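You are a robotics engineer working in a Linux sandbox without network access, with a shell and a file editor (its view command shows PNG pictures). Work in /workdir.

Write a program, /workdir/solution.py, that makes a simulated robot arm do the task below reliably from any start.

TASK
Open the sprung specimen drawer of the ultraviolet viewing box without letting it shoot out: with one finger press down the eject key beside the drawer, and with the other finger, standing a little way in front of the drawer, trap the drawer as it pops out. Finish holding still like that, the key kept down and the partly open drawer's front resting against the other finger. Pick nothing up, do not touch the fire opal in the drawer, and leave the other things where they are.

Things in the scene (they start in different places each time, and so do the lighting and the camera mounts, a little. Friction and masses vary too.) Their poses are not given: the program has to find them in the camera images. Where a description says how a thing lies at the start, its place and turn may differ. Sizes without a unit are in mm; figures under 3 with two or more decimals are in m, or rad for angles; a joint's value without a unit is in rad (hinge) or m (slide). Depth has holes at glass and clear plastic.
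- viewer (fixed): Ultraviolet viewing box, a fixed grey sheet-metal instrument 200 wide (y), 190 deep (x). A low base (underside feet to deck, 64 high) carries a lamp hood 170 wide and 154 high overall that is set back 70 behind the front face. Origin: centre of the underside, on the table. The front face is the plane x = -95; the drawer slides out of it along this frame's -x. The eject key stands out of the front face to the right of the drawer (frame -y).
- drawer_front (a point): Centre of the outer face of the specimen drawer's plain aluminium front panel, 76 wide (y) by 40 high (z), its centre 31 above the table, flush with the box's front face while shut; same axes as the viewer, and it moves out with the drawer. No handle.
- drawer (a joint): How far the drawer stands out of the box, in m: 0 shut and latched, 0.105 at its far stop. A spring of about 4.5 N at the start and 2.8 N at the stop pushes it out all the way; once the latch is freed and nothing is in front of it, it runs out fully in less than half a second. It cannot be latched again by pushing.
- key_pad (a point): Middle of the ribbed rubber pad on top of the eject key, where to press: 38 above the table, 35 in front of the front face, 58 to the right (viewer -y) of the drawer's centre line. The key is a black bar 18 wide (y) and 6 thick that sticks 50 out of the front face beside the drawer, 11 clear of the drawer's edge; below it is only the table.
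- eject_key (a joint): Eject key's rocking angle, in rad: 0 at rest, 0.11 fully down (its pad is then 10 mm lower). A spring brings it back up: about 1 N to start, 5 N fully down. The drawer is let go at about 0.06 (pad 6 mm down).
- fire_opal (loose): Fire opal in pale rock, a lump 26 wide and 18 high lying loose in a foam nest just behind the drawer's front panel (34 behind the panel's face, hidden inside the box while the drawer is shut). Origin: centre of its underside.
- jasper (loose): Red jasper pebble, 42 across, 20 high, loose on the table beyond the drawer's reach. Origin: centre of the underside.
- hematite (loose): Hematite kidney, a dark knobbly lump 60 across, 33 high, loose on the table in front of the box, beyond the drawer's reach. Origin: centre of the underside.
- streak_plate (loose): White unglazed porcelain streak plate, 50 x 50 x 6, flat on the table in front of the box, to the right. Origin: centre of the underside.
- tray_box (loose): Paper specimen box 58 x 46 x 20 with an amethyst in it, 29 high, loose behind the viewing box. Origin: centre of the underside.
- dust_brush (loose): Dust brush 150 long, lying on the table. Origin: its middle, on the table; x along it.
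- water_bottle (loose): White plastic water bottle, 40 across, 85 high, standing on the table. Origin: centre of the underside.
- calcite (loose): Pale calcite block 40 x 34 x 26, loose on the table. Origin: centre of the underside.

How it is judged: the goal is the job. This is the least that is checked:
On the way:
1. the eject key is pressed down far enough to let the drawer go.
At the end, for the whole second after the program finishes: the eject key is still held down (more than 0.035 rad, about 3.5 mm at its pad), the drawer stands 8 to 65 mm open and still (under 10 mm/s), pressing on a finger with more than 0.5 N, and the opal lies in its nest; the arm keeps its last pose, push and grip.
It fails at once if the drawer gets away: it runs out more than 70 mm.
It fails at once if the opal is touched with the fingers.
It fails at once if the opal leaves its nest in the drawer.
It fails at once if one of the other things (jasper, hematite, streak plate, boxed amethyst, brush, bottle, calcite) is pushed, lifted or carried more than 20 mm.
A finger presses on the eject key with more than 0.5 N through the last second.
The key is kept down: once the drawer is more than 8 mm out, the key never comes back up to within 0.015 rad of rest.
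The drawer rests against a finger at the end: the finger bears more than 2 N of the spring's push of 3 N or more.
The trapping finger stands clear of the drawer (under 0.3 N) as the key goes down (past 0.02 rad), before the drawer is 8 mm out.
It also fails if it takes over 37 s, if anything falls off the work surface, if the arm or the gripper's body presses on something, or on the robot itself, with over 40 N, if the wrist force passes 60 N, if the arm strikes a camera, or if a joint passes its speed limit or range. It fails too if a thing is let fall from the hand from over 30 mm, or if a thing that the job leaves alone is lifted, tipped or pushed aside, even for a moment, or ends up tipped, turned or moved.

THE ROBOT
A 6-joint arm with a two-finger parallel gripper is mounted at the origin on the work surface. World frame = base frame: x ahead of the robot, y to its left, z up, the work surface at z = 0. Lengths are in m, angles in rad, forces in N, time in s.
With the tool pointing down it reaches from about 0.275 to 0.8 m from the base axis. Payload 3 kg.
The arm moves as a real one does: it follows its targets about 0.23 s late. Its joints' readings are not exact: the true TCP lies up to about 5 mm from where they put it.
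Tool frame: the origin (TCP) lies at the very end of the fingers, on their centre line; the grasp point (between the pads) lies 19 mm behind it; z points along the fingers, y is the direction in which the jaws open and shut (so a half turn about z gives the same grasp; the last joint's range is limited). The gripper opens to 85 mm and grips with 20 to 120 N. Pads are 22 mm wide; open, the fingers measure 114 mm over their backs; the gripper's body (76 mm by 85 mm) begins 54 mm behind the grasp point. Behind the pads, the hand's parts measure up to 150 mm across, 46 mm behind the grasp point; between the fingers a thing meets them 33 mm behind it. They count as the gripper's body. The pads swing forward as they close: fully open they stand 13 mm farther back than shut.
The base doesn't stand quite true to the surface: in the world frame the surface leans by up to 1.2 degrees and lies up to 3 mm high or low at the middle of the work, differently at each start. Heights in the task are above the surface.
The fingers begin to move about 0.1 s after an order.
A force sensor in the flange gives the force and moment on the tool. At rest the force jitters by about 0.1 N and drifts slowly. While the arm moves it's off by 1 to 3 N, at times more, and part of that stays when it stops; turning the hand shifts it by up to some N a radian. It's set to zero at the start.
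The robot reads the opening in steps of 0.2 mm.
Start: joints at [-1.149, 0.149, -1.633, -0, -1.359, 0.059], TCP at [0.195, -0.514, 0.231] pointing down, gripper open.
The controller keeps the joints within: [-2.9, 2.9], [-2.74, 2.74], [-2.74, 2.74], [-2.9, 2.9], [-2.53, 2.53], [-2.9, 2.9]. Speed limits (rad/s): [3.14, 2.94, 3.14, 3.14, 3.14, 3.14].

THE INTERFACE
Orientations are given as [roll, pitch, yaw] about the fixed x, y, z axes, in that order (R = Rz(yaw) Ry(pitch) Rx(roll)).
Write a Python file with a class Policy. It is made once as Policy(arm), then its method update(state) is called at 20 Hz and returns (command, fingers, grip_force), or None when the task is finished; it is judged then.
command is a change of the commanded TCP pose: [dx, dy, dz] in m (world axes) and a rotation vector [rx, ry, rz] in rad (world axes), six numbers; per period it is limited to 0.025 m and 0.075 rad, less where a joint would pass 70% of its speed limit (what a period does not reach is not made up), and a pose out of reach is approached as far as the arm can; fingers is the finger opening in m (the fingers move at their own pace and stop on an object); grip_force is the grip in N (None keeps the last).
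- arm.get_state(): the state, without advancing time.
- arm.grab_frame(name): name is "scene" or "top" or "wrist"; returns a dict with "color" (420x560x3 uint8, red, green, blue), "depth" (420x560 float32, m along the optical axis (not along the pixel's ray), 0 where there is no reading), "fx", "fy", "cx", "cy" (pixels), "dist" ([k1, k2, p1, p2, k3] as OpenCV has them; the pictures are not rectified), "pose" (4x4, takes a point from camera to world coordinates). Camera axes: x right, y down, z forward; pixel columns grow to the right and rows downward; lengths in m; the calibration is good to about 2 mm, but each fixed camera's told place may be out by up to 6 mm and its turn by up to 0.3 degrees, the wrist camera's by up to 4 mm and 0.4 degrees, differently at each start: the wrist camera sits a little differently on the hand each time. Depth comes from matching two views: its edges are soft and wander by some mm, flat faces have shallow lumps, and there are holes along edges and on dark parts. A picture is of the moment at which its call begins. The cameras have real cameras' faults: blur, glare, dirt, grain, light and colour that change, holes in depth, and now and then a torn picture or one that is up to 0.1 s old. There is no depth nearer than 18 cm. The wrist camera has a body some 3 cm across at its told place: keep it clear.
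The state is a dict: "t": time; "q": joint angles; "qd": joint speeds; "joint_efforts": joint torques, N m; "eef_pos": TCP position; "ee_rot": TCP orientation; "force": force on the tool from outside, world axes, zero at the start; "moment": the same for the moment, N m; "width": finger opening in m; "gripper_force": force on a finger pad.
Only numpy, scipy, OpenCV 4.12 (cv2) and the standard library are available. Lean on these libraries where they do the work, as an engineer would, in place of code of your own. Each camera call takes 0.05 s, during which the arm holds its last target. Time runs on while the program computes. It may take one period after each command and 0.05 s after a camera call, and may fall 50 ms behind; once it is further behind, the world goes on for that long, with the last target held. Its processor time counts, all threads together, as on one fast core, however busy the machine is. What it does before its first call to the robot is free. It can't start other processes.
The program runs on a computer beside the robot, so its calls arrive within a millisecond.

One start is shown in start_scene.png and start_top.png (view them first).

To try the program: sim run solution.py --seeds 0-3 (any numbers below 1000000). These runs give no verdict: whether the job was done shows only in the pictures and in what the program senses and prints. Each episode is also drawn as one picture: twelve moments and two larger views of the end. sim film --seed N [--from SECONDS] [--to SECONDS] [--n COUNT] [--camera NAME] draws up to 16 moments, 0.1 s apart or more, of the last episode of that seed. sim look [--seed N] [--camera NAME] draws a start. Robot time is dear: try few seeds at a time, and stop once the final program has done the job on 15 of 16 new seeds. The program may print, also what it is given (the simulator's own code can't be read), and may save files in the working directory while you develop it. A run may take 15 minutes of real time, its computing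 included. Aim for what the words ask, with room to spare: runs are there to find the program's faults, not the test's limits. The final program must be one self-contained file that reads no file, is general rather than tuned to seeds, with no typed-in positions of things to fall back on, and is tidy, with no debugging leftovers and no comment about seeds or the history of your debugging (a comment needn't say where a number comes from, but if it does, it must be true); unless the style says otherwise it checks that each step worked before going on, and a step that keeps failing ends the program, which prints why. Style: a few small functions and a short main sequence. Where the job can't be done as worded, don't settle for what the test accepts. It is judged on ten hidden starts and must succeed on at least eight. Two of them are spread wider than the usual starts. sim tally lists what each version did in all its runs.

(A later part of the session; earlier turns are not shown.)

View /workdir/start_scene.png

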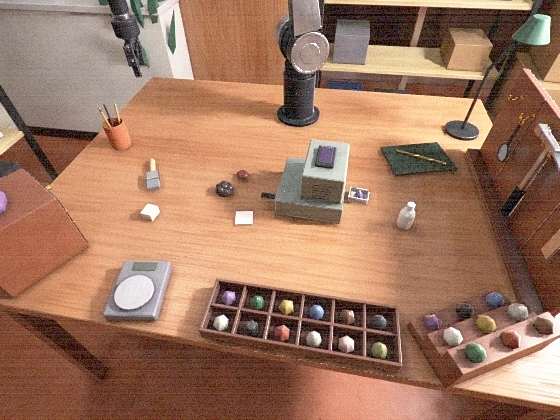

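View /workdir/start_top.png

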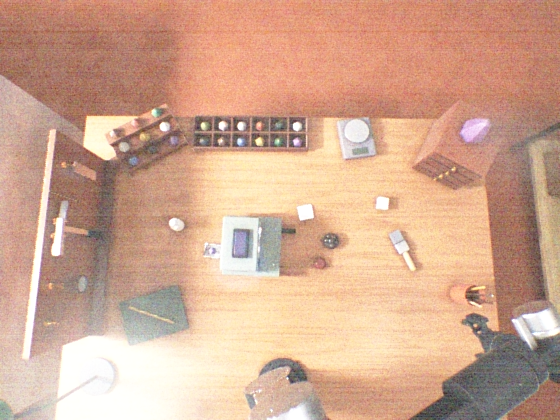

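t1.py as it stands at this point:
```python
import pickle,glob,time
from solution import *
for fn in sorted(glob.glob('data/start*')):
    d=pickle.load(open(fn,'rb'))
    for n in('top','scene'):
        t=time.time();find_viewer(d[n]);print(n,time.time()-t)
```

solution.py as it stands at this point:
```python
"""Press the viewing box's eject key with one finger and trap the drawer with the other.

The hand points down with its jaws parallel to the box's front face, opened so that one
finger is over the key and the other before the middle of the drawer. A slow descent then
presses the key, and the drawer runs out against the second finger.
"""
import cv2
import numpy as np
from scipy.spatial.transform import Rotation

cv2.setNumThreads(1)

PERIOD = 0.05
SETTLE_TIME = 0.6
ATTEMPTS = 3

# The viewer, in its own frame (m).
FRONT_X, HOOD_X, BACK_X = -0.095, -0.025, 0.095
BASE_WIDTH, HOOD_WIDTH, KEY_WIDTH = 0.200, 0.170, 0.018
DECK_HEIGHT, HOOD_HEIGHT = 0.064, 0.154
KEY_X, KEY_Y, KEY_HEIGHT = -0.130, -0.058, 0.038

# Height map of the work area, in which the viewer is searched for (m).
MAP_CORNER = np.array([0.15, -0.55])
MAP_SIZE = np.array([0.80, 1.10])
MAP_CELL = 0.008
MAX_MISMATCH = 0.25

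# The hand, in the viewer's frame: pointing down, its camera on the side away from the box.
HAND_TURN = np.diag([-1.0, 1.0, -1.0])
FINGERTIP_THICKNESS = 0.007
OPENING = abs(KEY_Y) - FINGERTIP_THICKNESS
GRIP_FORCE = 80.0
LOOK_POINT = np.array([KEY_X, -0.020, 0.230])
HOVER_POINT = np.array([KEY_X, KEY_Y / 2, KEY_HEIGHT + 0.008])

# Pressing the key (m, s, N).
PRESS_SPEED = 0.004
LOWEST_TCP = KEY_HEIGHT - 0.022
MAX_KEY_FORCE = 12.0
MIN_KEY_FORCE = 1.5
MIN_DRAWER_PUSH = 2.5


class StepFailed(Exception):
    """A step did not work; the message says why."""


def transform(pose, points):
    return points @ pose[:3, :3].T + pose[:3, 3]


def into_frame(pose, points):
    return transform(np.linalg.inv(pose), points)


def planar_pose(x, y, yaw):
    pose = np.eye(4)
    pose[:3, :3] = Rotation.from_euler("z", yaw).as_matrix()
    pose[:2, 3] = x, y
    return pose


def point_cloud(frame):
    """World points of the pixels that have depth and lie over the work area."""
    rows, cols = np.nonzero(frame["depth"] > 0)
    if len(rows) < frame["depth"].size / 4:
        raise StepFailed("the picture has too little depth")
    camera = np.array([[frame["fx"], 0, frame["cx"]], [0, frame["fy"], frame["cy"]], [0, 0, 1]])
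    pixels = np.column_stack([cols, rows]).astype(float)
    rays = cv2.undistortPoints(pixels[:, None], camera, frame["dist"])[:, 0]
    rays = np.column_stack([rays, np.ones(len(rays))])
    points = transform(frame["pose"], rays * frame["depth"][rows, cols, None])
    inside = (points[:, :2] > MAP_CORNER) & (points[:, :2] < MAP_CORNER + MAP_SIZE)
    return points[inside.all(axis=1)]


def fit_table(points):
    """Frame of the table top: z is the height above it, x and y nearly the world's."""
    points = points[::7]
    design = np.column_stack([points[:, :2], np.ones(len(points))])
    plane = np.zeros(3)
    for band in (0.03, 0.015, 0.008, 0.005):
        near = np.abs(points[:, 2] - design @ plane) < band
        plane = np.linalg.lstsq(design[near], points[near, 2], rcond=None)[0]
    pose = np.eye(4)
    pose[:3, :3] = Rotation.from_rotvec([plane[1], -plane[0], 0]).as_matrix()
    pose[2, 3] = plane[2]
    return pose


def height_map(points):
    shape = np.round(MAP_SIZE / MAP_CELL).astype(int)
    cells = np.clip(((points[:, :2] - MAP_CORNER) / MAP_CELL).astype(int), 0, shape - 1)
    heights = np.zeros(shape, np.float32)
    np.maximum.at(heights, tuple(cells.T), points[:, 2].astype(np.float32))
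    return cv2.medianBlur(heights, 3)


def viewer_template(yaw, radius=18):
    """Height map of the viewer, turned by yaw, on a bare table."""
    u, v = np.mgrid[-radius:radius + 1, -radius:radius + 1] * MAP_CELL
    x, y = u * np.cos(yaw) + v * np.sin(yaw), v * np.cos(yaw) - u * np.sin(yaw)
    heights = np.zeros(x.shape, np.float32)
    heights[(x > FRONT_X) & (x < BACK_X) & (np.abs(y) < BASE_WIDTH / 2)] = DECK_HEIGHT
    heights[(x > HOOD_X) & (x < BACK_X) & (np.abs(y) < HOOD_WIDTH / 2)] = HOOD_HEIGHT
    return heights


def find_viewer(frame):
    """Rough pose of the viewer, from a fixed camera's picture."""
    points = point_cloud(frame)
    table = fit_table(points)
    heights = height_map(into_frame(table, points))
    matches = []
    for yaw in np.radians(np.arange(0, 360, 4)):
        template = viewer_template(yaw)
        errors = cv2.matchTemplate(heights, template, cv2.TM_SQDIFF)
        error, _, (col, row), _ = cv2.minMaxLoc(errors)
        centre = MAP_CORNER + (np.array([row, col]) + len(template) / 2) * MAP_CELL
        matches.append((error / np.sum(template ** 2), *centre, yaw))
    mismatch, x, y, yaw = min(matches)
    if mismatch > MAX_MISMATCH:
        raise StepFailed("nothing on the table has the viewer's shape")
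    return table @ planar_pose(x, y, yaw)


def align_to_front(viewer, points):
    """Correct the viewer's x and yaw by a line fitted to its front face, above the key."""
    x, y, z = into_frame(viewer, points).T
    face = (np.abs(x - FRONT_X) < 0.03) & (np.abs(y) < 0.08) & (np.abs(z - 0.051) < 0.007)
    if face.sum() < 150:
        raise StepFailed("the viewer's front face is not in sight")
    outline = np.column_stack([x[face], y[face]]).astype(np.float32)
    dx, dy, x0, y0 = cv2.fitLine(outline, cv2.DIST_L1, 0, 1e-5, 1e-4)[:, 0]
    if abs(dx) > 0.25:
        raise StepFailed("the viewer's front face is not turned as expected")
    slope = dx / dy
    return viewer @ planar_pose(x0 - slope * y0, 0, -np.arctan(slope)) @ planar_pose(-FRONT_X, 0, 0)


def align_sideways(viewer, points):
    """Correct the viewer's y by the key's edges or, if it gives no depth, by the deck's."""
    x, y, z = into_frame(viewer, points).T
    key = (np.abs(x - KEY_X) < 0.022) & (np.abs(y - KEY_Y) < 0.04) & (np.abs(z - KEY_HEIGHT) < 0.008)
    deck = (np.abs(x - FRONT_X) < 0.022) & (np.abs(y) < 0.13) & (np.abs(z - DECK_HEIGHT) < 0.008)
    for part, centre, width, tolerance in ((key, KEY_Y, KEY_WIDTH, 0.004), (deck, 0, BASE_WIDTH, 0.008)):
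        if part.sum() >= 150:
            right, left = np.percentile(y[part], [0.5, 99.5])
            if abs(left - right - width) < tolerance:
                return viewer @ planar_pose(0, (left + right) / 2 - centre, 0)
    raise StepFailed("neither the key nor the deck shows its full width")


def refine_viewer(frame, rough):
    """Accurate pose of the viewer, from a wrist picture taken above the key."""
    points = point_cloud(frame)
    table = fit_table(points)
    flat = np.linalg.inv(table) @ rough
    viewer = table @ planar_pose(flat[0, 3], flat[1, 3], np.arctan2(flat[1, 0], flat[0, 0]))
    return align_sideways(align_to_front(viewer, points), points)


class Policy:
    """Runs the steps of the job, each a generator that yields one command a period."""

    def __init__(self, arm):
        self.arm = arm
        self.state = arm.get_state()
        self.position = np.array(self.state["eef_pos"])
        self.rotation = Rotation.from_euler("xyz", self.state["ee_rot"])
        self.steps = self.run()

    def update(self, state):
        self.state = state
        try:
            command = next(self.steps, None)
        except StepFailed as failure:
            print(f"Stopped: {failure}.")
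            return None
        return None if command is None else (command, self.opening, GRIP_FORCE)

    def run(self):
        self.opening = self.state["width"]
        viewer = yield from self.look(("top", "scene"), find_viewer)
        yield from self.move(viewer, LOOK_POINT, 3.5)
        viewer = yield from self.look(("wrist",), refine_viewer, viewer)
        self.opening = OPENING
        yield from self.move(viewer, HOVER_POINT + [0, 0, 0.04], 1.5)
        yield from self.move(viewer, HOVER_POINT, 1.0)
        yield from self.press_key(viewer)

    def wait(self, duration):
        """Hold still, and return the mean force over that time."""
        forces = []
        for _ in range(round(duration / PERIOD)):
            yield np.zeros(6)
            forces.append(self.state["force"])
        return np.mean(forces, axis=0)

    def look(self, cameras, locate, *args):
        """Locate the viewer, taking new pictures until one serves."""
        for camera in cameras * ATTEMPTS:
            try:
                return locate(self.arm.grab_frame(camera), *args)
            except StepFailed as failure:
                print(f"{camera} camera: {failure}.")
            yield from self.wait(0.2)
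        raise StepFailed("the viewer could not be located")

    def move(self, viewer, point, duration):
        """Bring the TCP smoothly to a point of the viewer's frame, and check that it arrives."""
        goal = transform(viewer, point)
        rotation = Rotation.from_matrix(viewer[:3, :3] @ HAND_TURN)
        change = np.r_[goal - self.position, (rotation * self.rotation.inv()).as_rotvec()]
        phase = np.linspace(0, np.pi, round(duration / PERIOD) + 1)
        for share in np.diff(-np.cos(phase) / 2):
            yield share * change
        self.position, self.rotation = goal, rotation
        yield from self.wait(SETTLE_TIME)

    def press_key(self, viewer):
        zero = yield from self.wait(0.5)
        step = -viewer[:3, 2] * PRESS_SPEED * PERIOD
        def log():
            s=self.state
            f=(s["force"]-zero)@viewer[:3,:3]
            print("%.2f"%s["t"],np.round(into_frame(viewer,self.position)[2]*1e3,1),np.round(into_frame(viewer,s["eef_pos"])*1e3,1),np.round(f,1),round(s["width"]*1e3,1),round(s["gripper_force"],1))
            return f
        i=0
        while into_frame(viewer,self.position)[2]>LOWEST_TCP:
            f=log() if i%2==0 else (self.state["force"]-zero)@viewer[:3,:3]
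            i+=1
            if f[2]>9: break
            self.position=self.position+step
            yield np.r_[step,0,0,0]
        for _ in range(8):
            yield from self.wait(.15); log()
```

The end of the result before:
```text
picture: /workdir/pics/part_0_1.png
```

```bash
cd /workdir; python3 - <<'E'
s=open('solution.py').read()
a=s.index('# Pressing the key'); b=s.index('class StepFailed')
s=s[:a]+'''# Pressing the key (m, s, N).
PRESS_SPEED = 0.004
SEARCH_DEPTH = 0.022    # below the hover point
PRESS_DEPTH = 0.007     # below first touch: past the latch, short of the key's stop
EXTRA_DEPTH = 0.001
TOUCH_FORCE = 0.4
MIN_DRAWER_PUSH = 2.0
MIN_KEY_LOAD = 1.5
MAX_FORCE = 20.0


'''+s[b:]
s=s[:s.index('class Policy')]+'''class Policy:
    """Runs the steps of the job, each a generator that yields one command a period."""

    def __init__(self, arm):
        self.arm = arm
        self.state = arm.get_state()
        self.position = np.array(self.state["eef_pos"])
        self.rotation = Rotation.from_euler("xyz", self.state["ee_rot"])
        self.opening = FULL_OPENING
        self.steps = self.run()

    def update(self, state):
        self.state = state
        try:
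            command = next(self.steps, None)
        except StepFailed as failure:
            print(f"Stopped: {failure}.")
            return None
        return None if command is None else (command, self.opening, GRIP_FORCE)

    def run(self):
        viewer = yield from self.look(("top", "scene"), find_viewer)
        for travel_time in (3.5, 1.5):
            viewer = yield from self.line_up(viewer, travel_time)
            unloaded = yield from self.wait(0.5)
            if (yield from self.descend(viewer, SEARCH_DEPTH, stop_on_touch=True)):
                yield from self.press_key(viewer, unloaded)
                return
            print("The finger did not meet the key.")
        raise StepFailed("the key could not be found by touch")

    def line_up(self, viewer, travel_time):
        """Look closely at the viewer, then stand over the key. Returns the viewer's pose."""
        yield from self.move(viewer, LOOK_POINT, travel_time)
        yield from self.set_opening(FULL_OPENING)
        viewer = yield from self.look(("wrist",), refine_viewer, viewer)
        yield from self.set_opening(OPENING)
        yield from self.move(viewer, HOVER_POINT + [0, 0, 0.04], 1.5)
        yield from self.move(viewer, HOVER_POINT, 1.0)
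        return viewer

    def press_key(self, viewer, unloaded):
        """Press on from first touch until the key is down and the drawer bears on the other finger."""
        for depth in (PRESS_DEPTH, EXTRA_DEPTH, EXTRA_DEPTH):
            yield from self.descend(viewer, depth)
            yield from self.wait(SETTLE_TIME)
            loaded = yield from self.wait(0.5)
            print(np.round((loaded-unloaded).reshape(2,3)@viewer[:3,:3],3).ravel(), self.state["gripper_force"])
            return

    def look(self, cameras, locate, *args):
        """Locate the viewer, taking new pictures until one serves."""
        for camera in cameras * ATTEMPTS:
            try:
                return locate(self.arm.grab_frame(camera), *args)
            except StepFailed as failure:
                print(f"{camera} camera: {failure}.")
            yield from self.wait(0.2)
        raise StepFailed("the viewer could not be located")

    def move(self, viewer, point, duration):
        """Bring the TCP smoothly to a point of the viewer's frame, and check that it arrives."""
        goal = transform(viewer, point)
        rotation = Rotation.from_matrix(viewer[:3, :3] @ HAND_TURN)
        change = np.r_[goal - self.position, (rotation * self.rotation.inv()).as_rotvec()]
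        phase = np.linspace(0, np.pi, round(duration / PERIOD) + 1)
        for share in np.diff(-np.cos(phase) / 2):
            self.check_force()
            yield share * change
        self.position, self.rotation = goal, rotation
        yield from self.wait(SETTLE_TIME)
        twist = (rotation.inv() * Rotation.from_euler("xyz", self.state["ee_rot"])).magnitude()
        if np.linalg.norm(self.state["eef_pos"] - goal) > 0.004 or twist > 0.1:
            raise StepFailed("the arm did not reach its goal")

    def descend(self, viewer, depth, stop_on_touch=False):
        """Lower the hand slowly. Returns whether it stopped early because a finger touched."""
        step = -viewer[:3, 2] * PRESS_SPEED * PERIOD
        for _ in range(round(depth / (PRESS_SPEED * PERIOD))):
            self.check_force()
            if stop_on_touch and self.state["gripper_force"] > TOUCH_FORCE:
                return True
            self.position = self.position + step
            yield np.r_[step, 0, 0, 0]
        return False

    def set_opening(self, opening):
        self.opening = opening
        for _ in range(round(2.0 / PERIOD)):
            if abs(self.state["width"] - opening) < 0.002:
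                return
            yield np.zeros(6)
        raise StepFailed("the fingers did not reach their opening")

    def wait(self, duration):
        """Hold still, and return the mean force and moment over that time."""
        readings = []
        for _ in range(round(duration / PERIOD)):
            yield np.zeros(6)
            readings.append(np.r_[self.state["force"], self.state["moment"]])
        return np.mean(readings, axis=0)

    def check_force(self):
        if np.linalg.norm(self.state["force"]) > MAX_FORCE:
            raise StepFailed("the hand met more resistance than the key and drawer can give")
'''
s=s.replace('GRIP_FORCE = 80.0','FULL_OPENING = 0.085\nGRIP_FORCE = 80.0')
open('solution.py','w').write(s)
E
cat > dbg_tail.py <<'E'

_P=Policy
class Policy(_P):
    def press_key(self,viewer,unloaded):
        print('viewer',np.round(viewer[:2,3],3),np.degrees(np.arctan2(viewer[1,0],viewer[0,0])).round(),'q',np.round(self.state['q'],2),'touch',np.round(into_frame(viewer,self.state['eef_pos'])*1e3,1))
        for i,c in enumerate(super().press_key(viewer,unloaded)):
            s=self.state
            if i%4==0: print(np.round(into_frame(viewer,s['eef_pos'])[2]*1e3,1),np.round((np.r_[s['force'],s['moment']]-unloaded).reshape(2,3)@viewer[:3,:3]*[[1],[1/.029]],1).ravel(),round(s['gripper_force'],1))
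            yield c
E
cat solution.py dbg_tail.py > ex3.py; sim run ex3.py --seeds 2-4
```

```text
seed 2: ran (15.75 s)
  peaks (forces smoothed over 0.04 s; joint_speed as a share of its limit): {'wrist_N': 10.77, 'joint_speed': 0.3}
  printed:
    viewer [0.614 0.095] 62.0 q [-0.01  0.42 -1.73  0.02 -0.99  2.03] touch [-129.9  -29.    36. ]
    36.0 [-0.5  0.5  1.1 -0.4  1.2  0.1] 0.7
    35.5 [-1.   1.3  3.2  3.3  7.9 -0.9] 1.6
    34.7 [-1.6  1.1  3.2  8.6 11.3 -1.2] 1.4
    33.6 [-0.4  0.6  3.3  0.2  2.2 -0.2] 1.7
    32.9 [-0.4  0.4  3.6  1.6  2.5 -0.6] 1.8
    32.1 [-1.2  1.2  3.5  5.1  3.7 -0.3] 2.1
    31.0 [ 0.9  0.4  3.2 -1.3 -4.   0.4] 1.7
    30.6 [ -5.5  -2.2   7.1 -12.2  30.4   2.3] 3.7
    29.9 [-5.9  0.3  8.2  0.4 33.5  3.9] 4.2
    29.2 [-6.2  0.6  9.3  4.  33.1  4.2] 4.4
    28.7 [-6.1  1.3  9.1  5.9 32.   4. ] 4.5
    28.6 [-5.8  1.2  8.8  6.6 32.2  4.1] 4.5
    28.6 [-5.9  0.9  8.9  7.2 31.9  4. ] 4.5
    28.6 [-5.8  1.1  8.9  7.2 31.5  4.1] 4.5
    28.6 [-5.7  1.   8.9  7.3 32.2  4.4] 4.5
    [-5.583  0.973  9.038  0.209  0.921  0.118] 4.509840253740549
seed 3: ran (17.0 s)
  peaks (forces smoothed over 0.04 s; joint_speed as a share of its limit): {'wrist_N': 8.62, 'joint_speed': 0.21}
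  printed:
    viewer [0.575 0.11 ] 102.0 q [ 0.03  0.51 -1.59  0.01 -1.    1.38] touch [-129.4  -29.2   31. ]
    31.0 [ 0.3  0.4  1.4  0.9 -0.9 -0.1] 0.7
    30.5 [ 1.   1.1  2.9  4.2 -3.2  0.4] 1.5
    29.6 [ 0.5  1.5  2.6  7.7 -3.1  0.4] 1.3
    28.6 [0.3 0.7 2.6 0.6 0.1 0. ] 1.3
    27.8 [ 0.6 -0.3  3.6 -0.1 -1.1 -0.3] 1.9
    27.1 [ 0.1  0.8  3.1  1.6 -1.4  0.2] 1.4
    26.4 [ 1.2  1.1  3.7  6.9 -6.3  1.1] 1.4
    25.7 [-1.4  0.4  7.3  4.8  9.2  6.1] 3.5
    25.1 [-1.6  1.   7.5  7.   9.8  6.2] 3.7
    24.4 [-1.1  1.8  7.8  9.3  5.5  6.7] 3.8
    23.9 [-0.4  2.2  8.3 10.6  3.3  7.5] 3.9
    23.8 [-0.9  2.3  8.2 11.2  2.4  7.4] 4.0
    23.8 [-0.2  2.1  8.6 11.5  2.6  7.6] 4.0
    23.8 [-0.4  2.3  8.4 11.2  2.5  7.1] 4.0
    23.8 [-0.5  1.8  8.3 11.6  2.7  7.3] 4.0
    [-0.413  2.125  8.37   0.331  0.073  0.209] 3.9529113401658833
seed 4: ran (15.65 s)
  peaks (forces smoothed over 0.04 s; joint_speed as a share of its limit): {'wrist_N': 10.64, 'joint_speed': 0.35}
  printed:
    viewer [0.631 0.187] 59.0 q [ 0.16  0.45 -1.68  0.   -1.02  2.27] touch [-130.4  -29.4   36.5]
    36.5 [-1.3  0.4  2.4  0.4  3.9 -0.2] 0.9
    36.0 [-2.6  1.2  3.2  1.4 13.2 -1.7] 1.6
    34.9 [-2.5  0.1  3.2 -0.9  9.7 -1. ] 1.4
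    34.1 [-2.2 -0.   2.9 -1.6  8.8 -1.1] 1.3
    33.4 [-2.8  0.3  4.  -0.1 12.6 -1.6] 1.9
    32.7 [-3.4  1.3  4.8  3.3 19.2 -2.3] 2.2
    31.5 [-1.2  0.6  4.5 -1.4  1.5  0.2] 1.6
    31.0 [-6.1 -1.8  7.6 -9.6 30.5  1.8] 3.5
    30.4 [-6.6 -0.3  8.5 -1.9 33.7  3.7] 4.1
    29.7 [-6.6  0.1  9.6  0.1 35.1  3.4] 4.2
    29.2 [-6.9  0.6  9.   2.4 35.6  3.4] 4.3
    29.1 [-6.7  0.8  9.1  2.8 35.8  3.1] 4.3
    29.1 [-6.6  0.6  9.6  3.6 36.1  3.8] 4.3
    29.1 [-6.8  0.7  9.5  3.4 35.6  3.5] 4.3
    29.1 [-6.7  0.4  9.3  2.9 36.1  3.3] 4.3
    [-6.701  0.514  9.533  0.093  1.043  0.1  ] 4.334997528931126
seed 2 drawn, picture: /workdir/pics/film_12_2.png
seed 3 drawn, picture: /workdir/pics/film_12_3.png
seed 4 drawn, picture: /workdir/pics/film_12_4.png
3 run
```

```bash
cd /workdir; python3 - <<'E'
s=open('solution.py').read()
a=s.index('            print(np.round((loaded'); b=s.index('    def look(')
s=s[:a]+'''            key_load, drawer_push = finger_loads(viewer, loaded - unloaded)
            if key_load > MIN_KEY_LOAD and drawer_push > MIN_DRAWER_PUSH:
                print(f"Holding the key with {key_load:.1f} N and the drawer with {drawer_push:.1f} N.")
                return
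        raise StepFailed(f"the key bears {key_load:.1f} N and the drawer {drawer_push:.1f} N, too little")

'''+s[b:]
s=s.replace('''class Policy:''','''def finger_loads(viewer, wrench):
    """The key's upward and the drawer's outward push, from the force and moment at the flange.

    Each is taken from the moment about the other fingertip, which leaves out the friction there.
    """
    force, moment = wrench.reshape(2, 3) @ viewer[:3, :3]
    spacing = abs(KEY_Y)
    about_key_finger = moment + np.cross([0, spacing / 2, FLANGE_TO_TIP], force)
    about_trap_finger = moment + np.cross([0, -spacing / 2, FLANGE_TO_TIP], force)
    return -about_trap_finger[0] / spacing, about_key_finger[2] / spacing


class Policy:''')
s=s.replace('FINGERTIP_THICKNESS = 0.007\n','FLANGE_TO_TIP = 0.16\nFINGERTIP_THICKNESS = 0.007\n')
s=s.replace('SEARCH_DEPTH = 0.022 ','SEARCH_DEPTH = 0.024 ')
open('solution.py','w').write(s)
E
sim run solution.py --seeds 10-13
```

```text
seed 10: ran (15.8 s)
  peaks (forces smoothed over 0.04 s; joint_speed as a share of its limit): {'wrist_N': 9.71, 'joint_speed': 0.27}
  printed:
    Holding the key with 2.3 N and the drawer with 4.7 N.
seed 11: ran (15.95 s)
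  peaks (forces smoothed over 0.04 s; joint_speed as a share of its limit): {'wrist_N': 10.87, 'joint_speed': 0.3}
  printed:
    Holding the key with 5.1 N and the drawer with 4.5 N.
seed 12: ran (16.7 s)
  peaks (forces smoothed over 0.04 s; joint_speed as a share of its limit): {'wrist_N': 10.06, 'joint_speed': 0.25}
  printed:
    Holding the key with 3.8 N and the drawer with 4.8 N.
seed 13: ran (16.25 s)
  peaks (forces smoothed over 0.04 s; joint_speed as a share of its limit): {'wrist_N': 10.69, 'joint_speed': 0.3}
  printed:
    Holding the key with 2.6 N and the drawer with 4.8 N.
seed 10 drawn, picture: /workdir/pics/film_16_10.png
seed 11 drawn, picture: /workdir/pics/film_16_11.png
seed 12 drawn, picture: /workdir/pics/film_16_12.png
seed 13 drawn, picture: /workdir/pics/film_16_13.png
4 run
```

```bash
cd /workdir; cat > mont.py <<'E'
import sys,glob,cv2,numpy as np,os
ims=[]
for s in sys.argv[1:]:
    f=max(glob.glob(f'pics/film_*_{s}.png'),key=os.path.getmtime); im=cv2.imread(f)[675:]
    im=np.hstack([im[:,:600],im[:,700:1100]]).copy();cv2.putText(im,s,(300,40),0,1.2,(0,255,0),2);ims.append(im)
cv2.imwrite('pics/m.png',np.vstack([np.hstack(ims[i:i+2]) for i in range(0,len(ims),2)]))
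E
python3 mont.py 10 11 12 13; sim film --seed 10 --from 12.6 --to 14.1 --n 16 --camera wrist
```

View /workdir/pics/m.png

```text
picture: /workdir/pics/part_1_10.png
```

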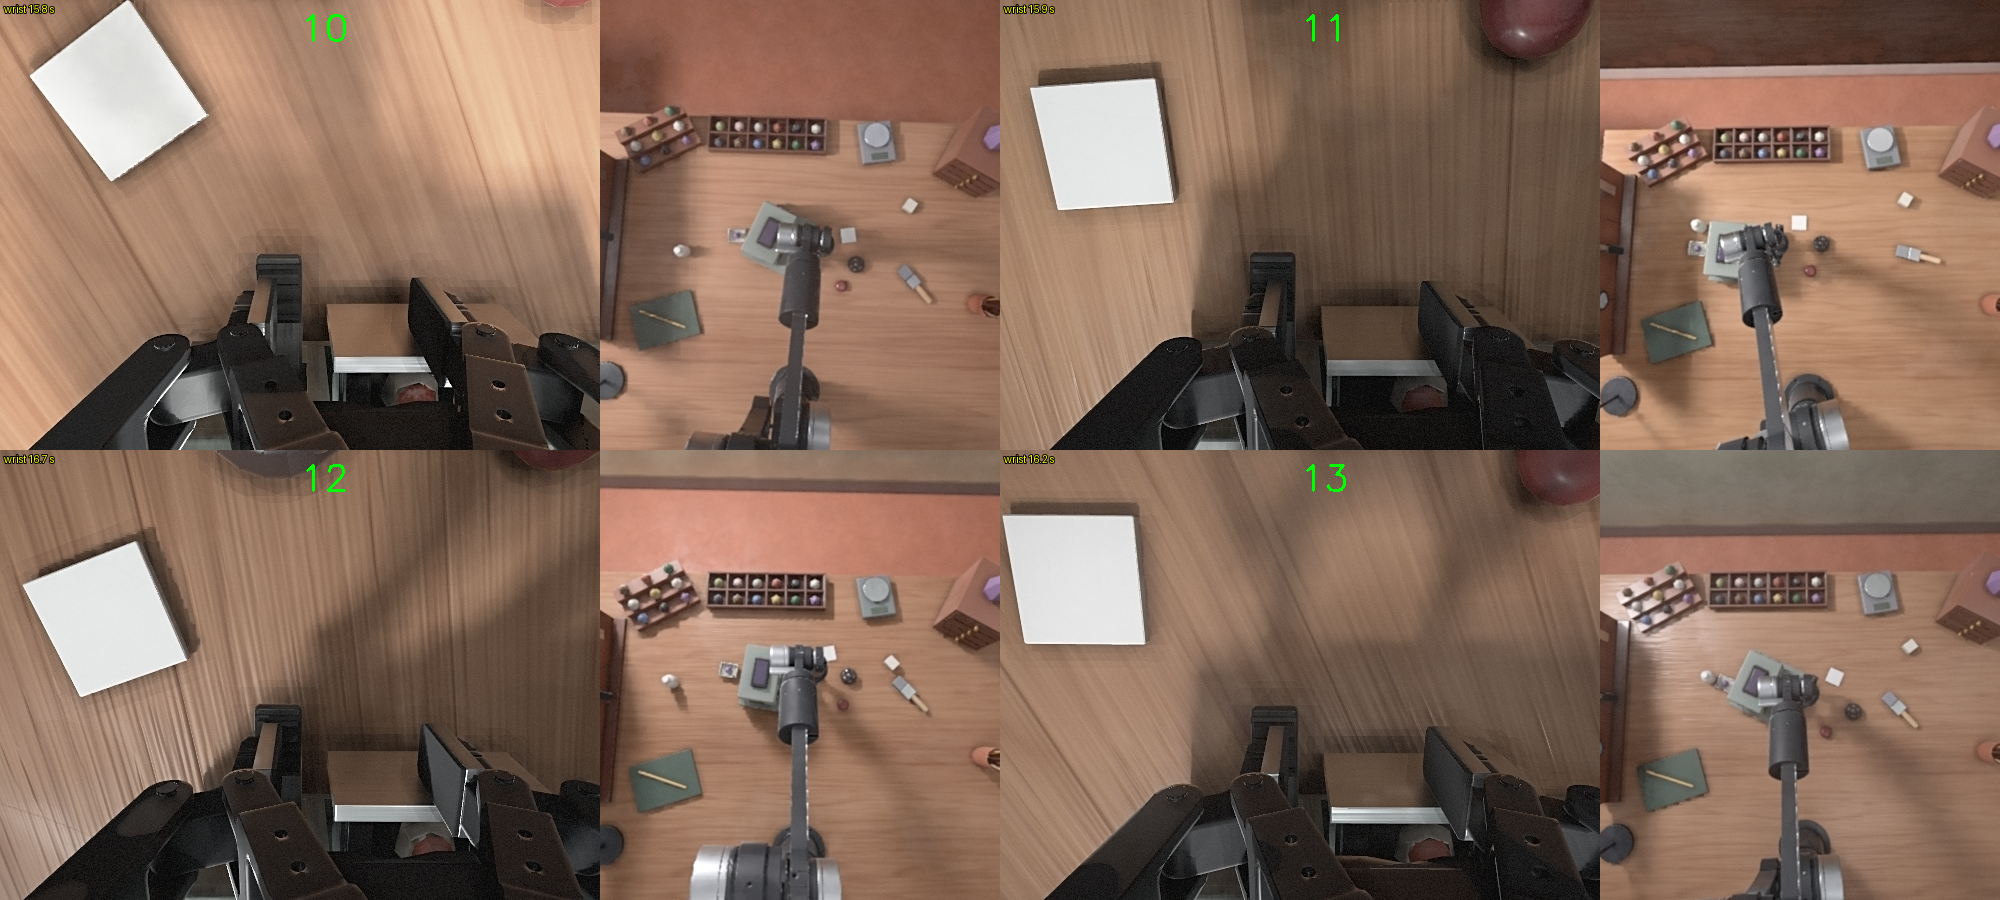

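View /workdir/pics/part_1_10.png

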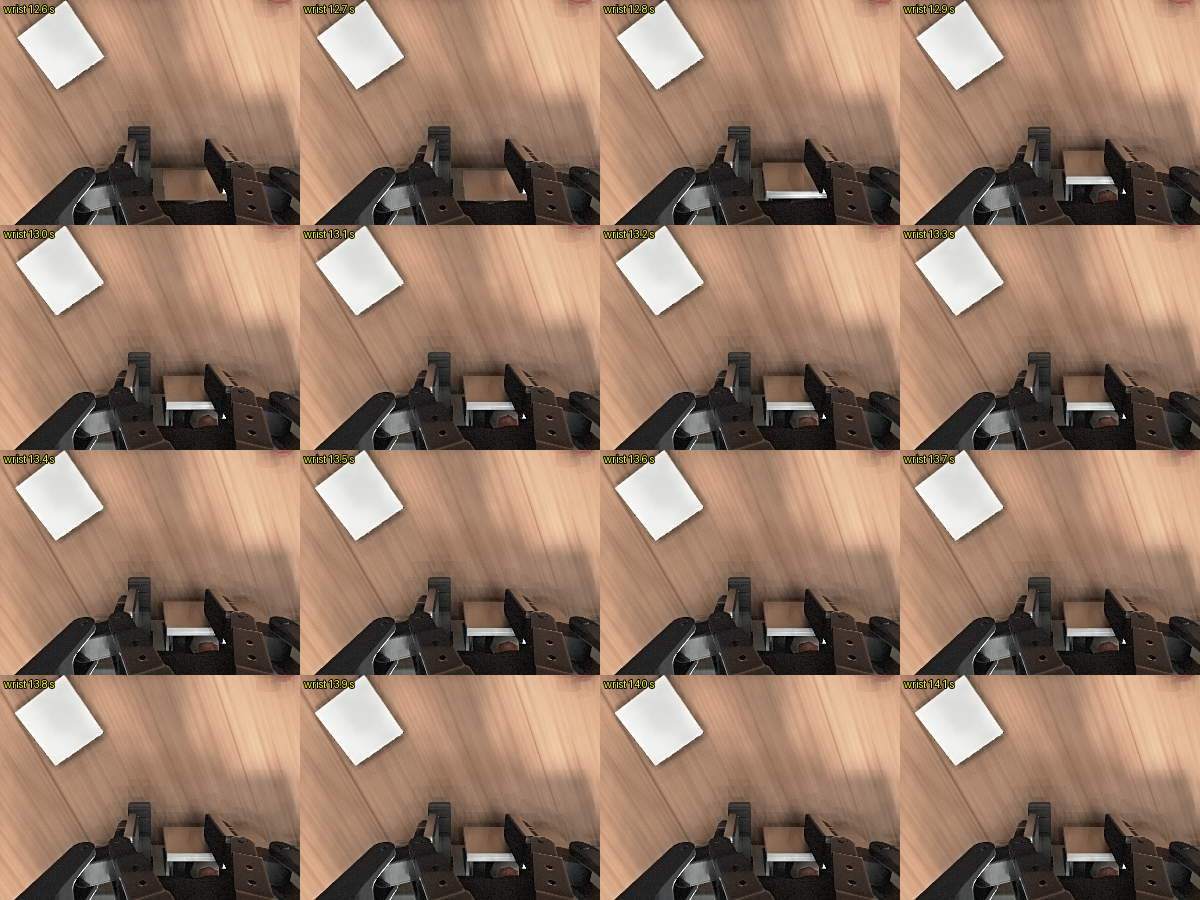

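```bash
cd /workdir; python3 - <<'E'
s=open('solution.py').read()
s=s.replace('[0.15, -0.55]','[0.12, -0.64]').replace('[0.80, 1.10]','[0.88, 1.28]').replace('MIN_KEY_LOAD = 1.5','MIN_KEY_LOAD = 1.0')
a=s.index('        change = np.r_[goal'); b=s.index('        self.position, self.rotation = goal')
s=s[:a]+'''        turn = (rotation * self.rotation.inv()).as_rotvec()
        progress = (1 - np.cos(np.linspace(0, np.pi, round(duration / PERIOD) + 1))) / 2
        path = np.hstack([arc_about_base(self.position, goal, progress), np.outer(progress, turn)])
        for command in np.diff(path, axis=0):
            self.check_force()
            yield command
'''+s[b:]
s=s.replace('''def finger_loads(''','''def arc_about_base(start, goal, progress):
    """Points from start to goal that swing round the base axis, so that they stay within reach."""
    ends = [(np.hypot(x, y), np.arctan2(y, x), z) for x, y, z in (start, goal)]
    radius, bearing, z = (np.column_stack([1 - progress, progress]) @ ends).T
    return np.column_stack([radius * np.cos(bearing), radius * np.sin(bearing), z])


def finger_loads(''')
open('solution.py','w').write(s)
E
cat > t3.py <<'E'
import pickle,glob
import solution as S
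from solution import *
np.set_printoptions(precision=4,suppress=True)
for fn in sorted(glob.glob('data/start*')):
    d=pickle.load(open(fn,'rb'))
    for n in('top','scene'):
        V=find_viewer(d[n]);print(n,V[:3,3],np.degrees(np.arctan2(V[1,0],V[0,0])).round())
# sensitivity of the close look to a poor rough pose, and to a key without depth
for fn in sorted(glob.glob('data/w_*')):
    d=pickle.load(open(fn,'rb'));f=d['f'][0][0];k=np.array([KEY_X,KEY_Y,KEY_HEIGHT]);V=refine_viewer(f,d['V']);k0=transform(V,k)
    e=[np.linalg.norm(transform(refine_viewer(f,V@planar_pose(a,b,c)),k)-k0) for a in(-.015,.015) for b in(-.015,.015) for c in(-.08,.08)]
    g=dict(f);g['depth']=f['depth'].copy();g['depth'][160:218,245:285]=0
    print(max(e),transform(refine_viewer(g,d['V']),k)-k0)
E
python3 t3.py; sim run solution.py --seeds 100-107; python3 mont.py 100 101 102 103 104 105 106 107
```

View /workdir/pics/m.png

```text
top [0.5719 0.1    0.0009] 100.0
scene [ 0.5799  0.108  -0.0051] 104.0
top [0.612  0.092  0.0065] 60.0
scene [ 0.612   0.092  -0.0026] 60.0
top [ 0.4679  0.276  -0.0028] 116.0
scene [ 0.4839  0.268  -0.0036] 120.0
top [0.572  0.044  0.0075] 64.0
scene [0.572  0.036  0.0114] 64.0
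0.0002039645101772142 [0.0005 0.0002 0.    ]
0.00014929001271546803 [ 0.0003 -0.0002  0.    ]
0.00037304533273207525 [ 0.0002 -0.0001  0.    ]
seed 100: ran (16.2 s)
  peaks (forces smoothed over 0.04 s; joint_speed as a share of its limit): {'wrist_N': 11.17, 'joint_speed': 0.27}
  printed:
    Holding the key with 3.7 N and the drawer with 4.7 N.
seed 101: ran (16.8 s)
  peaks (forces smoothed over 0.04 s; joint_speed as a share of its limit): {'wrist_N': 10.84, 'joint_speed': 0.21}
  printed:
    Holding the key with 5.1 N and the drawer with 4.5 N.
seed 102: ran (15.25 s)
  peaks (forces smoothed over 0.04 s; joint_speed as a share of its limit): {'wrist_N': 10.04, 'joint_speed': 0.3}
  printed:
    Holding the key with 6.3 N and the drawer with 4.6 N.
seed 103: ran (16.15 s)
  peaks (forces smoothed over 0.04 s; joint_speed as a share of its limit): {'wrist_N': 10.45, 'joint_speed': 0.21}
  printed:
    Holding the key with 4.3 N and the drawer with 4.4 N.
seed 104: ran (14.8 s)
  peaks (forces smoothed over 0.04 s; joint_speed as a share of its limit): {'wrist_N': 8.58, 'joint_speed': 0.3}
  printed:
    Stopped: the hand met more resistance than the key and drawer can give.
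seed 105: ran (16.45 s)
  peaks (forces smoothed over 0.04 s; joint_speed as a share of its limit): {'wrist_N': 10.54, 'joint_speed': 0.28}
  printed:
    Holding the key with 2.7 N and the drawer with 4.6 N.
seed 106: ran (15.1 s)
  peaks (forces smoothed over 0.04 s; joint_speed as a share of its limit): {'wrist_N': 9.15, 'joint_speed': 0.18}
  printed:
    Stopped: the hand met more resistance than the key and drawer can give.
seed 107: ran (16.25 s)
  peaks (forces smoothed over 0.04 s; joint_speed as a share of its limit): {'wrist_N': 8.86, 'joint_speed': 0.22}
  printed:
    Holding the key with 3.3 N and the drawer with 4.5 N.
seed 100 drawn, picture: /workdir/pics/film_24_100.png
seed 101 drawn, picture: /workdir/pics/film_24_101.png
seed 102 drawn, picture: /workdir/pics/film_24_102.png
seed 103 drawn, picture: /workdir/pics/film_24_103.png
seed 104 drawn, picture: /workdir/pics/film_24_104.png
seed 105 drawn, picture: /workdir/pics/film_24_105.png
seed 106 drawn, picture: /workdir/pics/film_24_106.png
seed 107 drawn, picture: /workdir/pics/film_24_107.png
8 run
```

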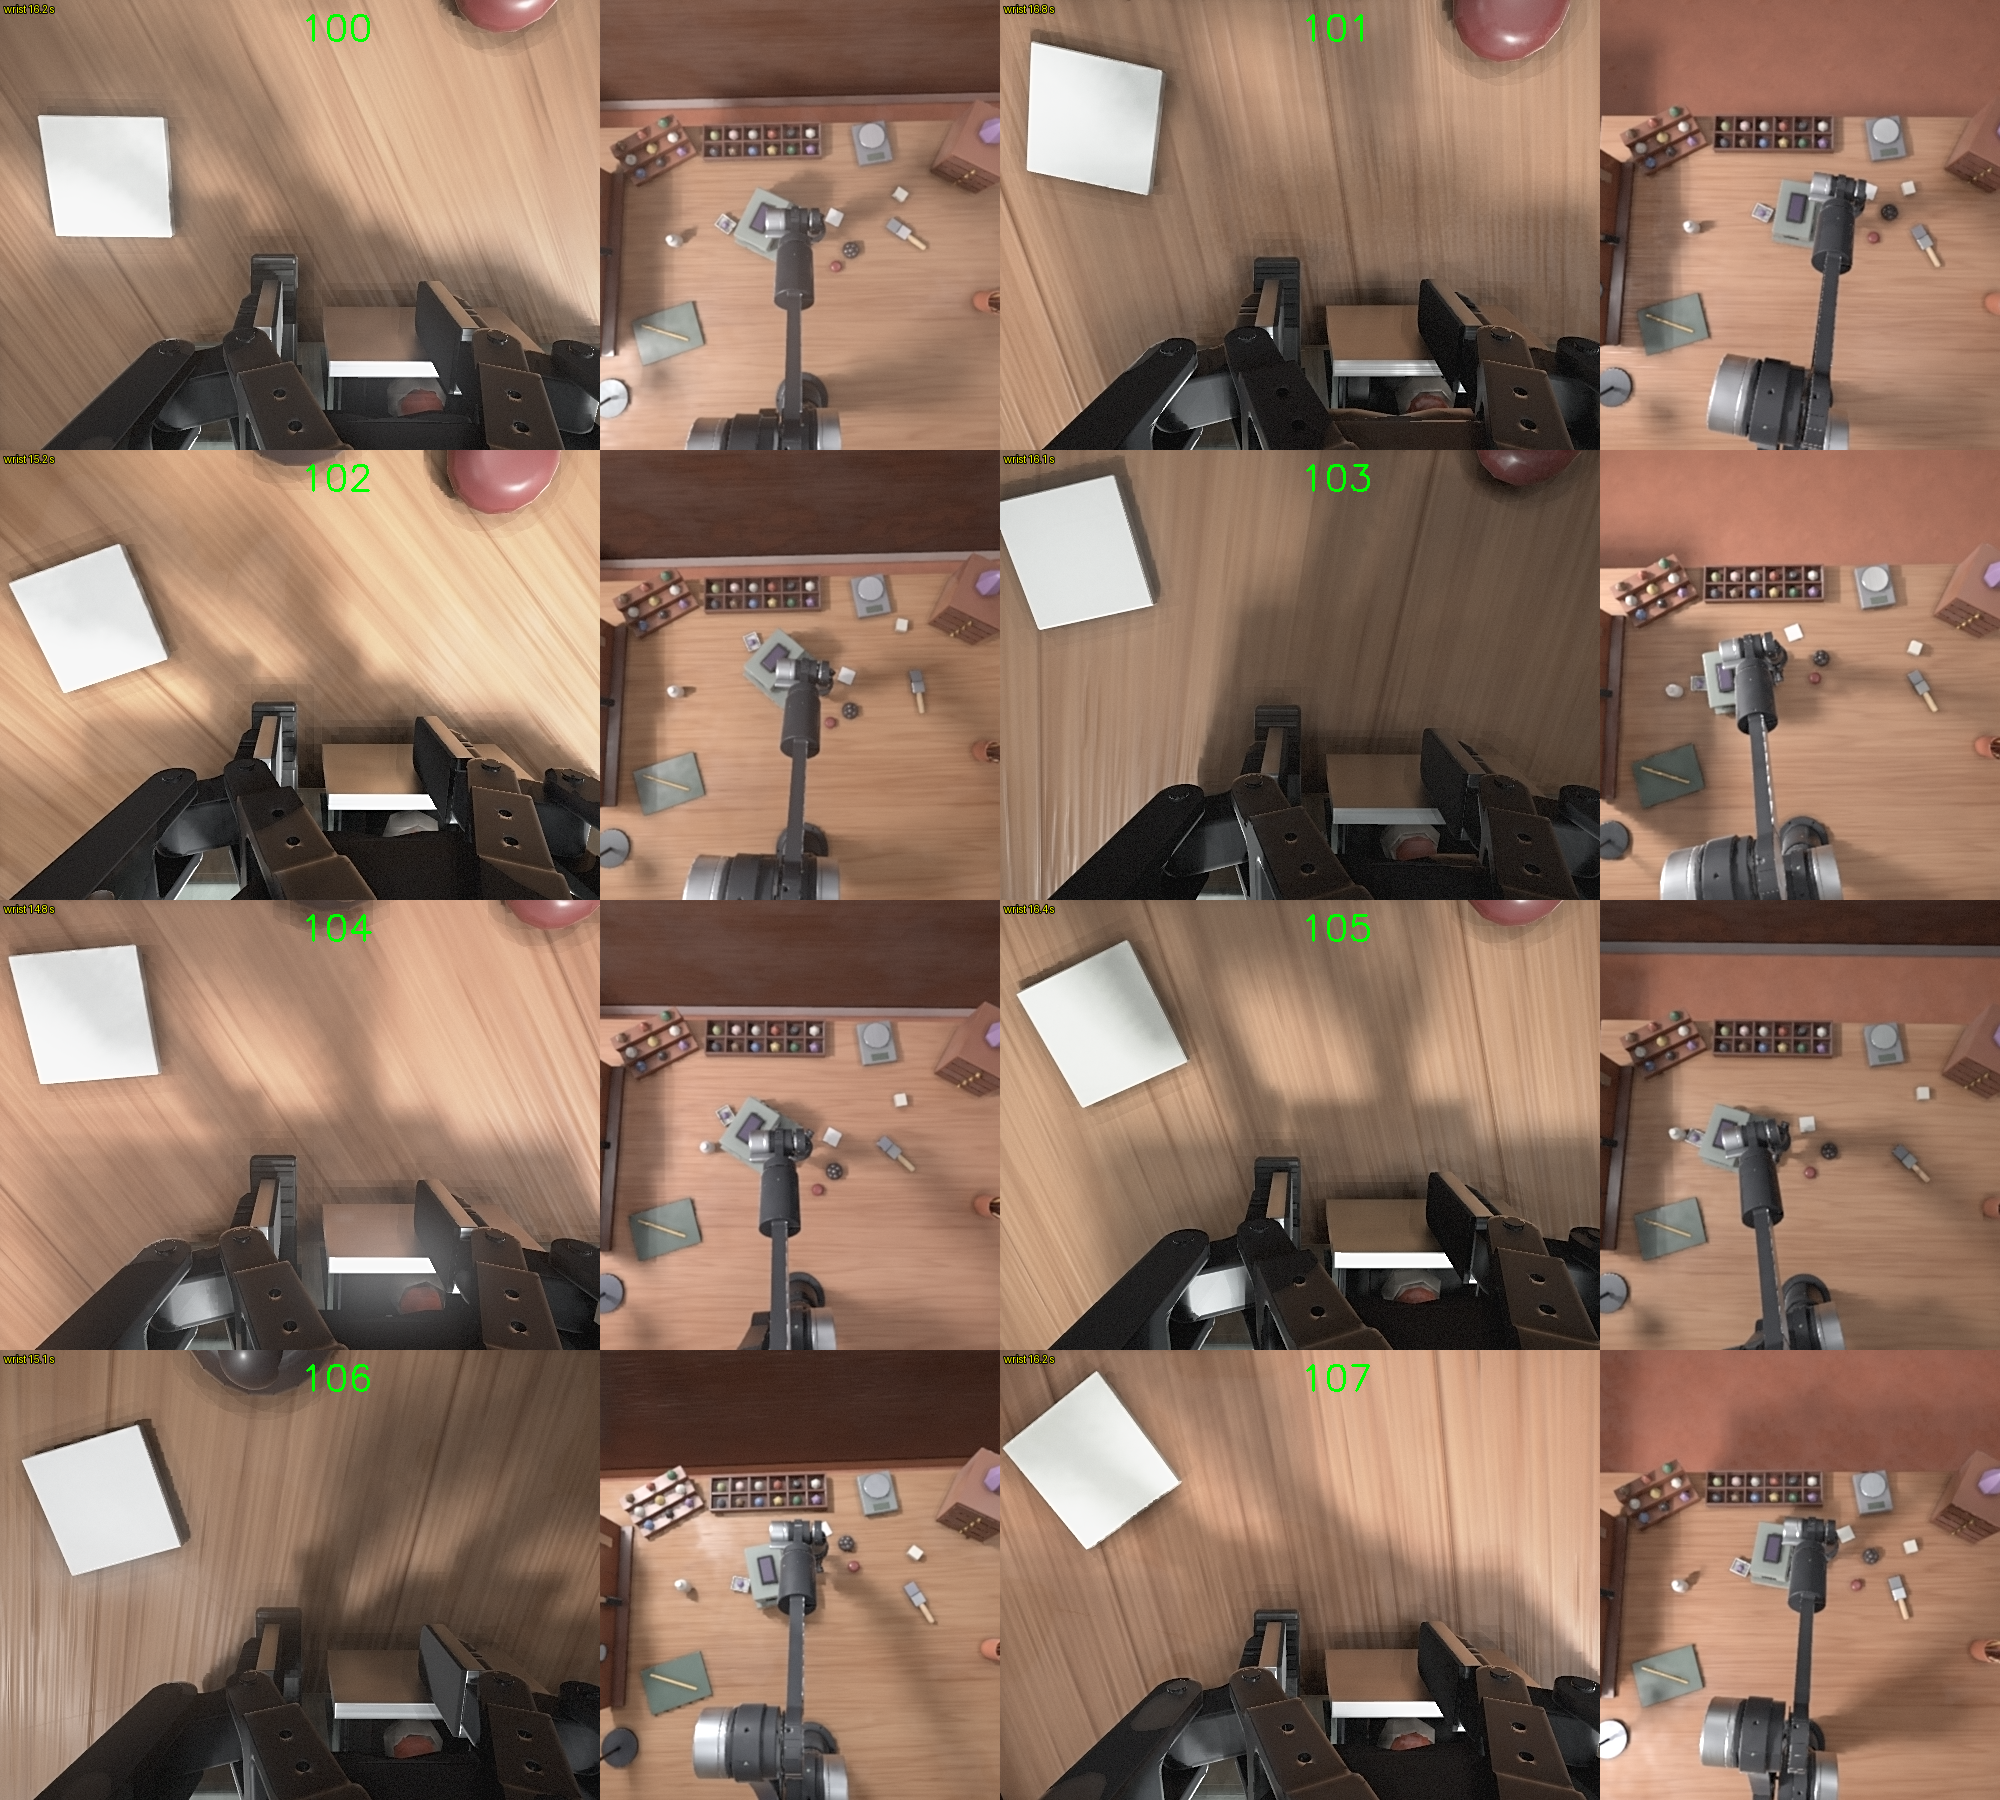

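```bash
cd /workdir; python3 - <<'E'
s=open('solution.py').read()
s=s.replace('import cv2\n','from collections import deque\n\nimport cv2\n',1)
s=s.replace('MAX_FORCE = 20.0','MAX_FORCE = 25.0')
s=s.replace('''        self.steps = self.run()
''','''        self.recent_forces = deque(maxlen=3)
        self.steps = self.run()
''')
s=s.replace('''        self.state = state
''','''        self.state = state
        self.recent_forces.append(np.linalg.norm(state["force"]))
''')
s=s.replace('''        if np.linalg.norm(self.state["force"]) > MAX_FORCE:''','''        """Stop on a lasting force; the brief spike of the drawer's impact does not count."""
        if min(self.recent_forces) > MAX_FORCE:''')
open('solution.py','w').write(s)
E
cat solution.py > ex4.py; cat >> ex4.py <<'E'
_P=Policy
class Policy(_P):
    def press_key(self,viewer,unloaded):
        F=[]
        for c in super().press_key(viewer,unloaded):
            F.append(round(float(self.recent_forces[-1]),1)); yield c
        print(np.round(unloaded[:3],1),F)
E
sim run ex4.py --seeds 104,106
```

```text
seed 104: ran (16.45 s)
  peaks (forces smoothed over 0.04 s; joint_speed as a share of its limit): {'wrist_N': 10.34, 'joint_speed': 0.3}
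  printed:
    Holding the key with 5.1 N and the drawer with 4.7 N.
    [-0.7 -1.2  0. ] [2.6, 4.0, 3.4, 4.0, 3.9, 4.7, 4.5, 4.0, 3.7, 3.7, 3.5, 3.6, 4.0, 3.4, 4.4, 5.1, 4.2, 4.8, 5.4, 3.8, 4.5, 5.0, 4.9, 1.3, 30.1, 8.6, 8.3, 9.4, 9.4, 9.6, 9.5, 9.6, 9.8, 10.1, 10.3, 10.1, 10.7, 10.8, 10.8, 11.1, 11.4, 11.1, 11.3, 11.3, 11.2, 11.6, 11.3, 11.6, 11.5, 11.4, 11.7, 11.4, 11.5, 11.5, 11.4, 11.6, 11.6]
seed 106: ran (16.65 s)
  peaks (forces smoothed over 0.04 s; joint_speed as a share of its limit): {'wrist_N': 9.15, 'joint_speed': 0.18}
  printed:
    Holding the key with 4.6 N and the drawer with 4.3 N.
    [0.7 0.  0.5] [1.3, 2.3, 2.9, 2.4, 3.3, 3.0, 3.1, 4.0, 3.9, 3.3, 3.9, 3.5, 3.8, 3.4, 4.2, 4.2, 3.6, 4.4, 3.9, 3.8, 5.1, 5.3, 3.6, 4.0, 3.2, 2.6, 33.6, 5.9, 7.7, 8.0, 8.3, 8.1, 7.9, 7.6, 7.8, 7.7, 7.4, 7.7, 8.4, 8.5, 8.6, 8.2, 8.4, 8.1, 8.0, 8.6, 8.6, 8.5, 8.5, 8.4, 8.5, 8.4, 8.8, 8.7, 8.5, 8.7, 8.6]
seed 104 drawn, picture: /workdir/pics/film_26_104.png
seed 106 drawn, picture: /workdir/pics/film_26_106.png
2 run
```

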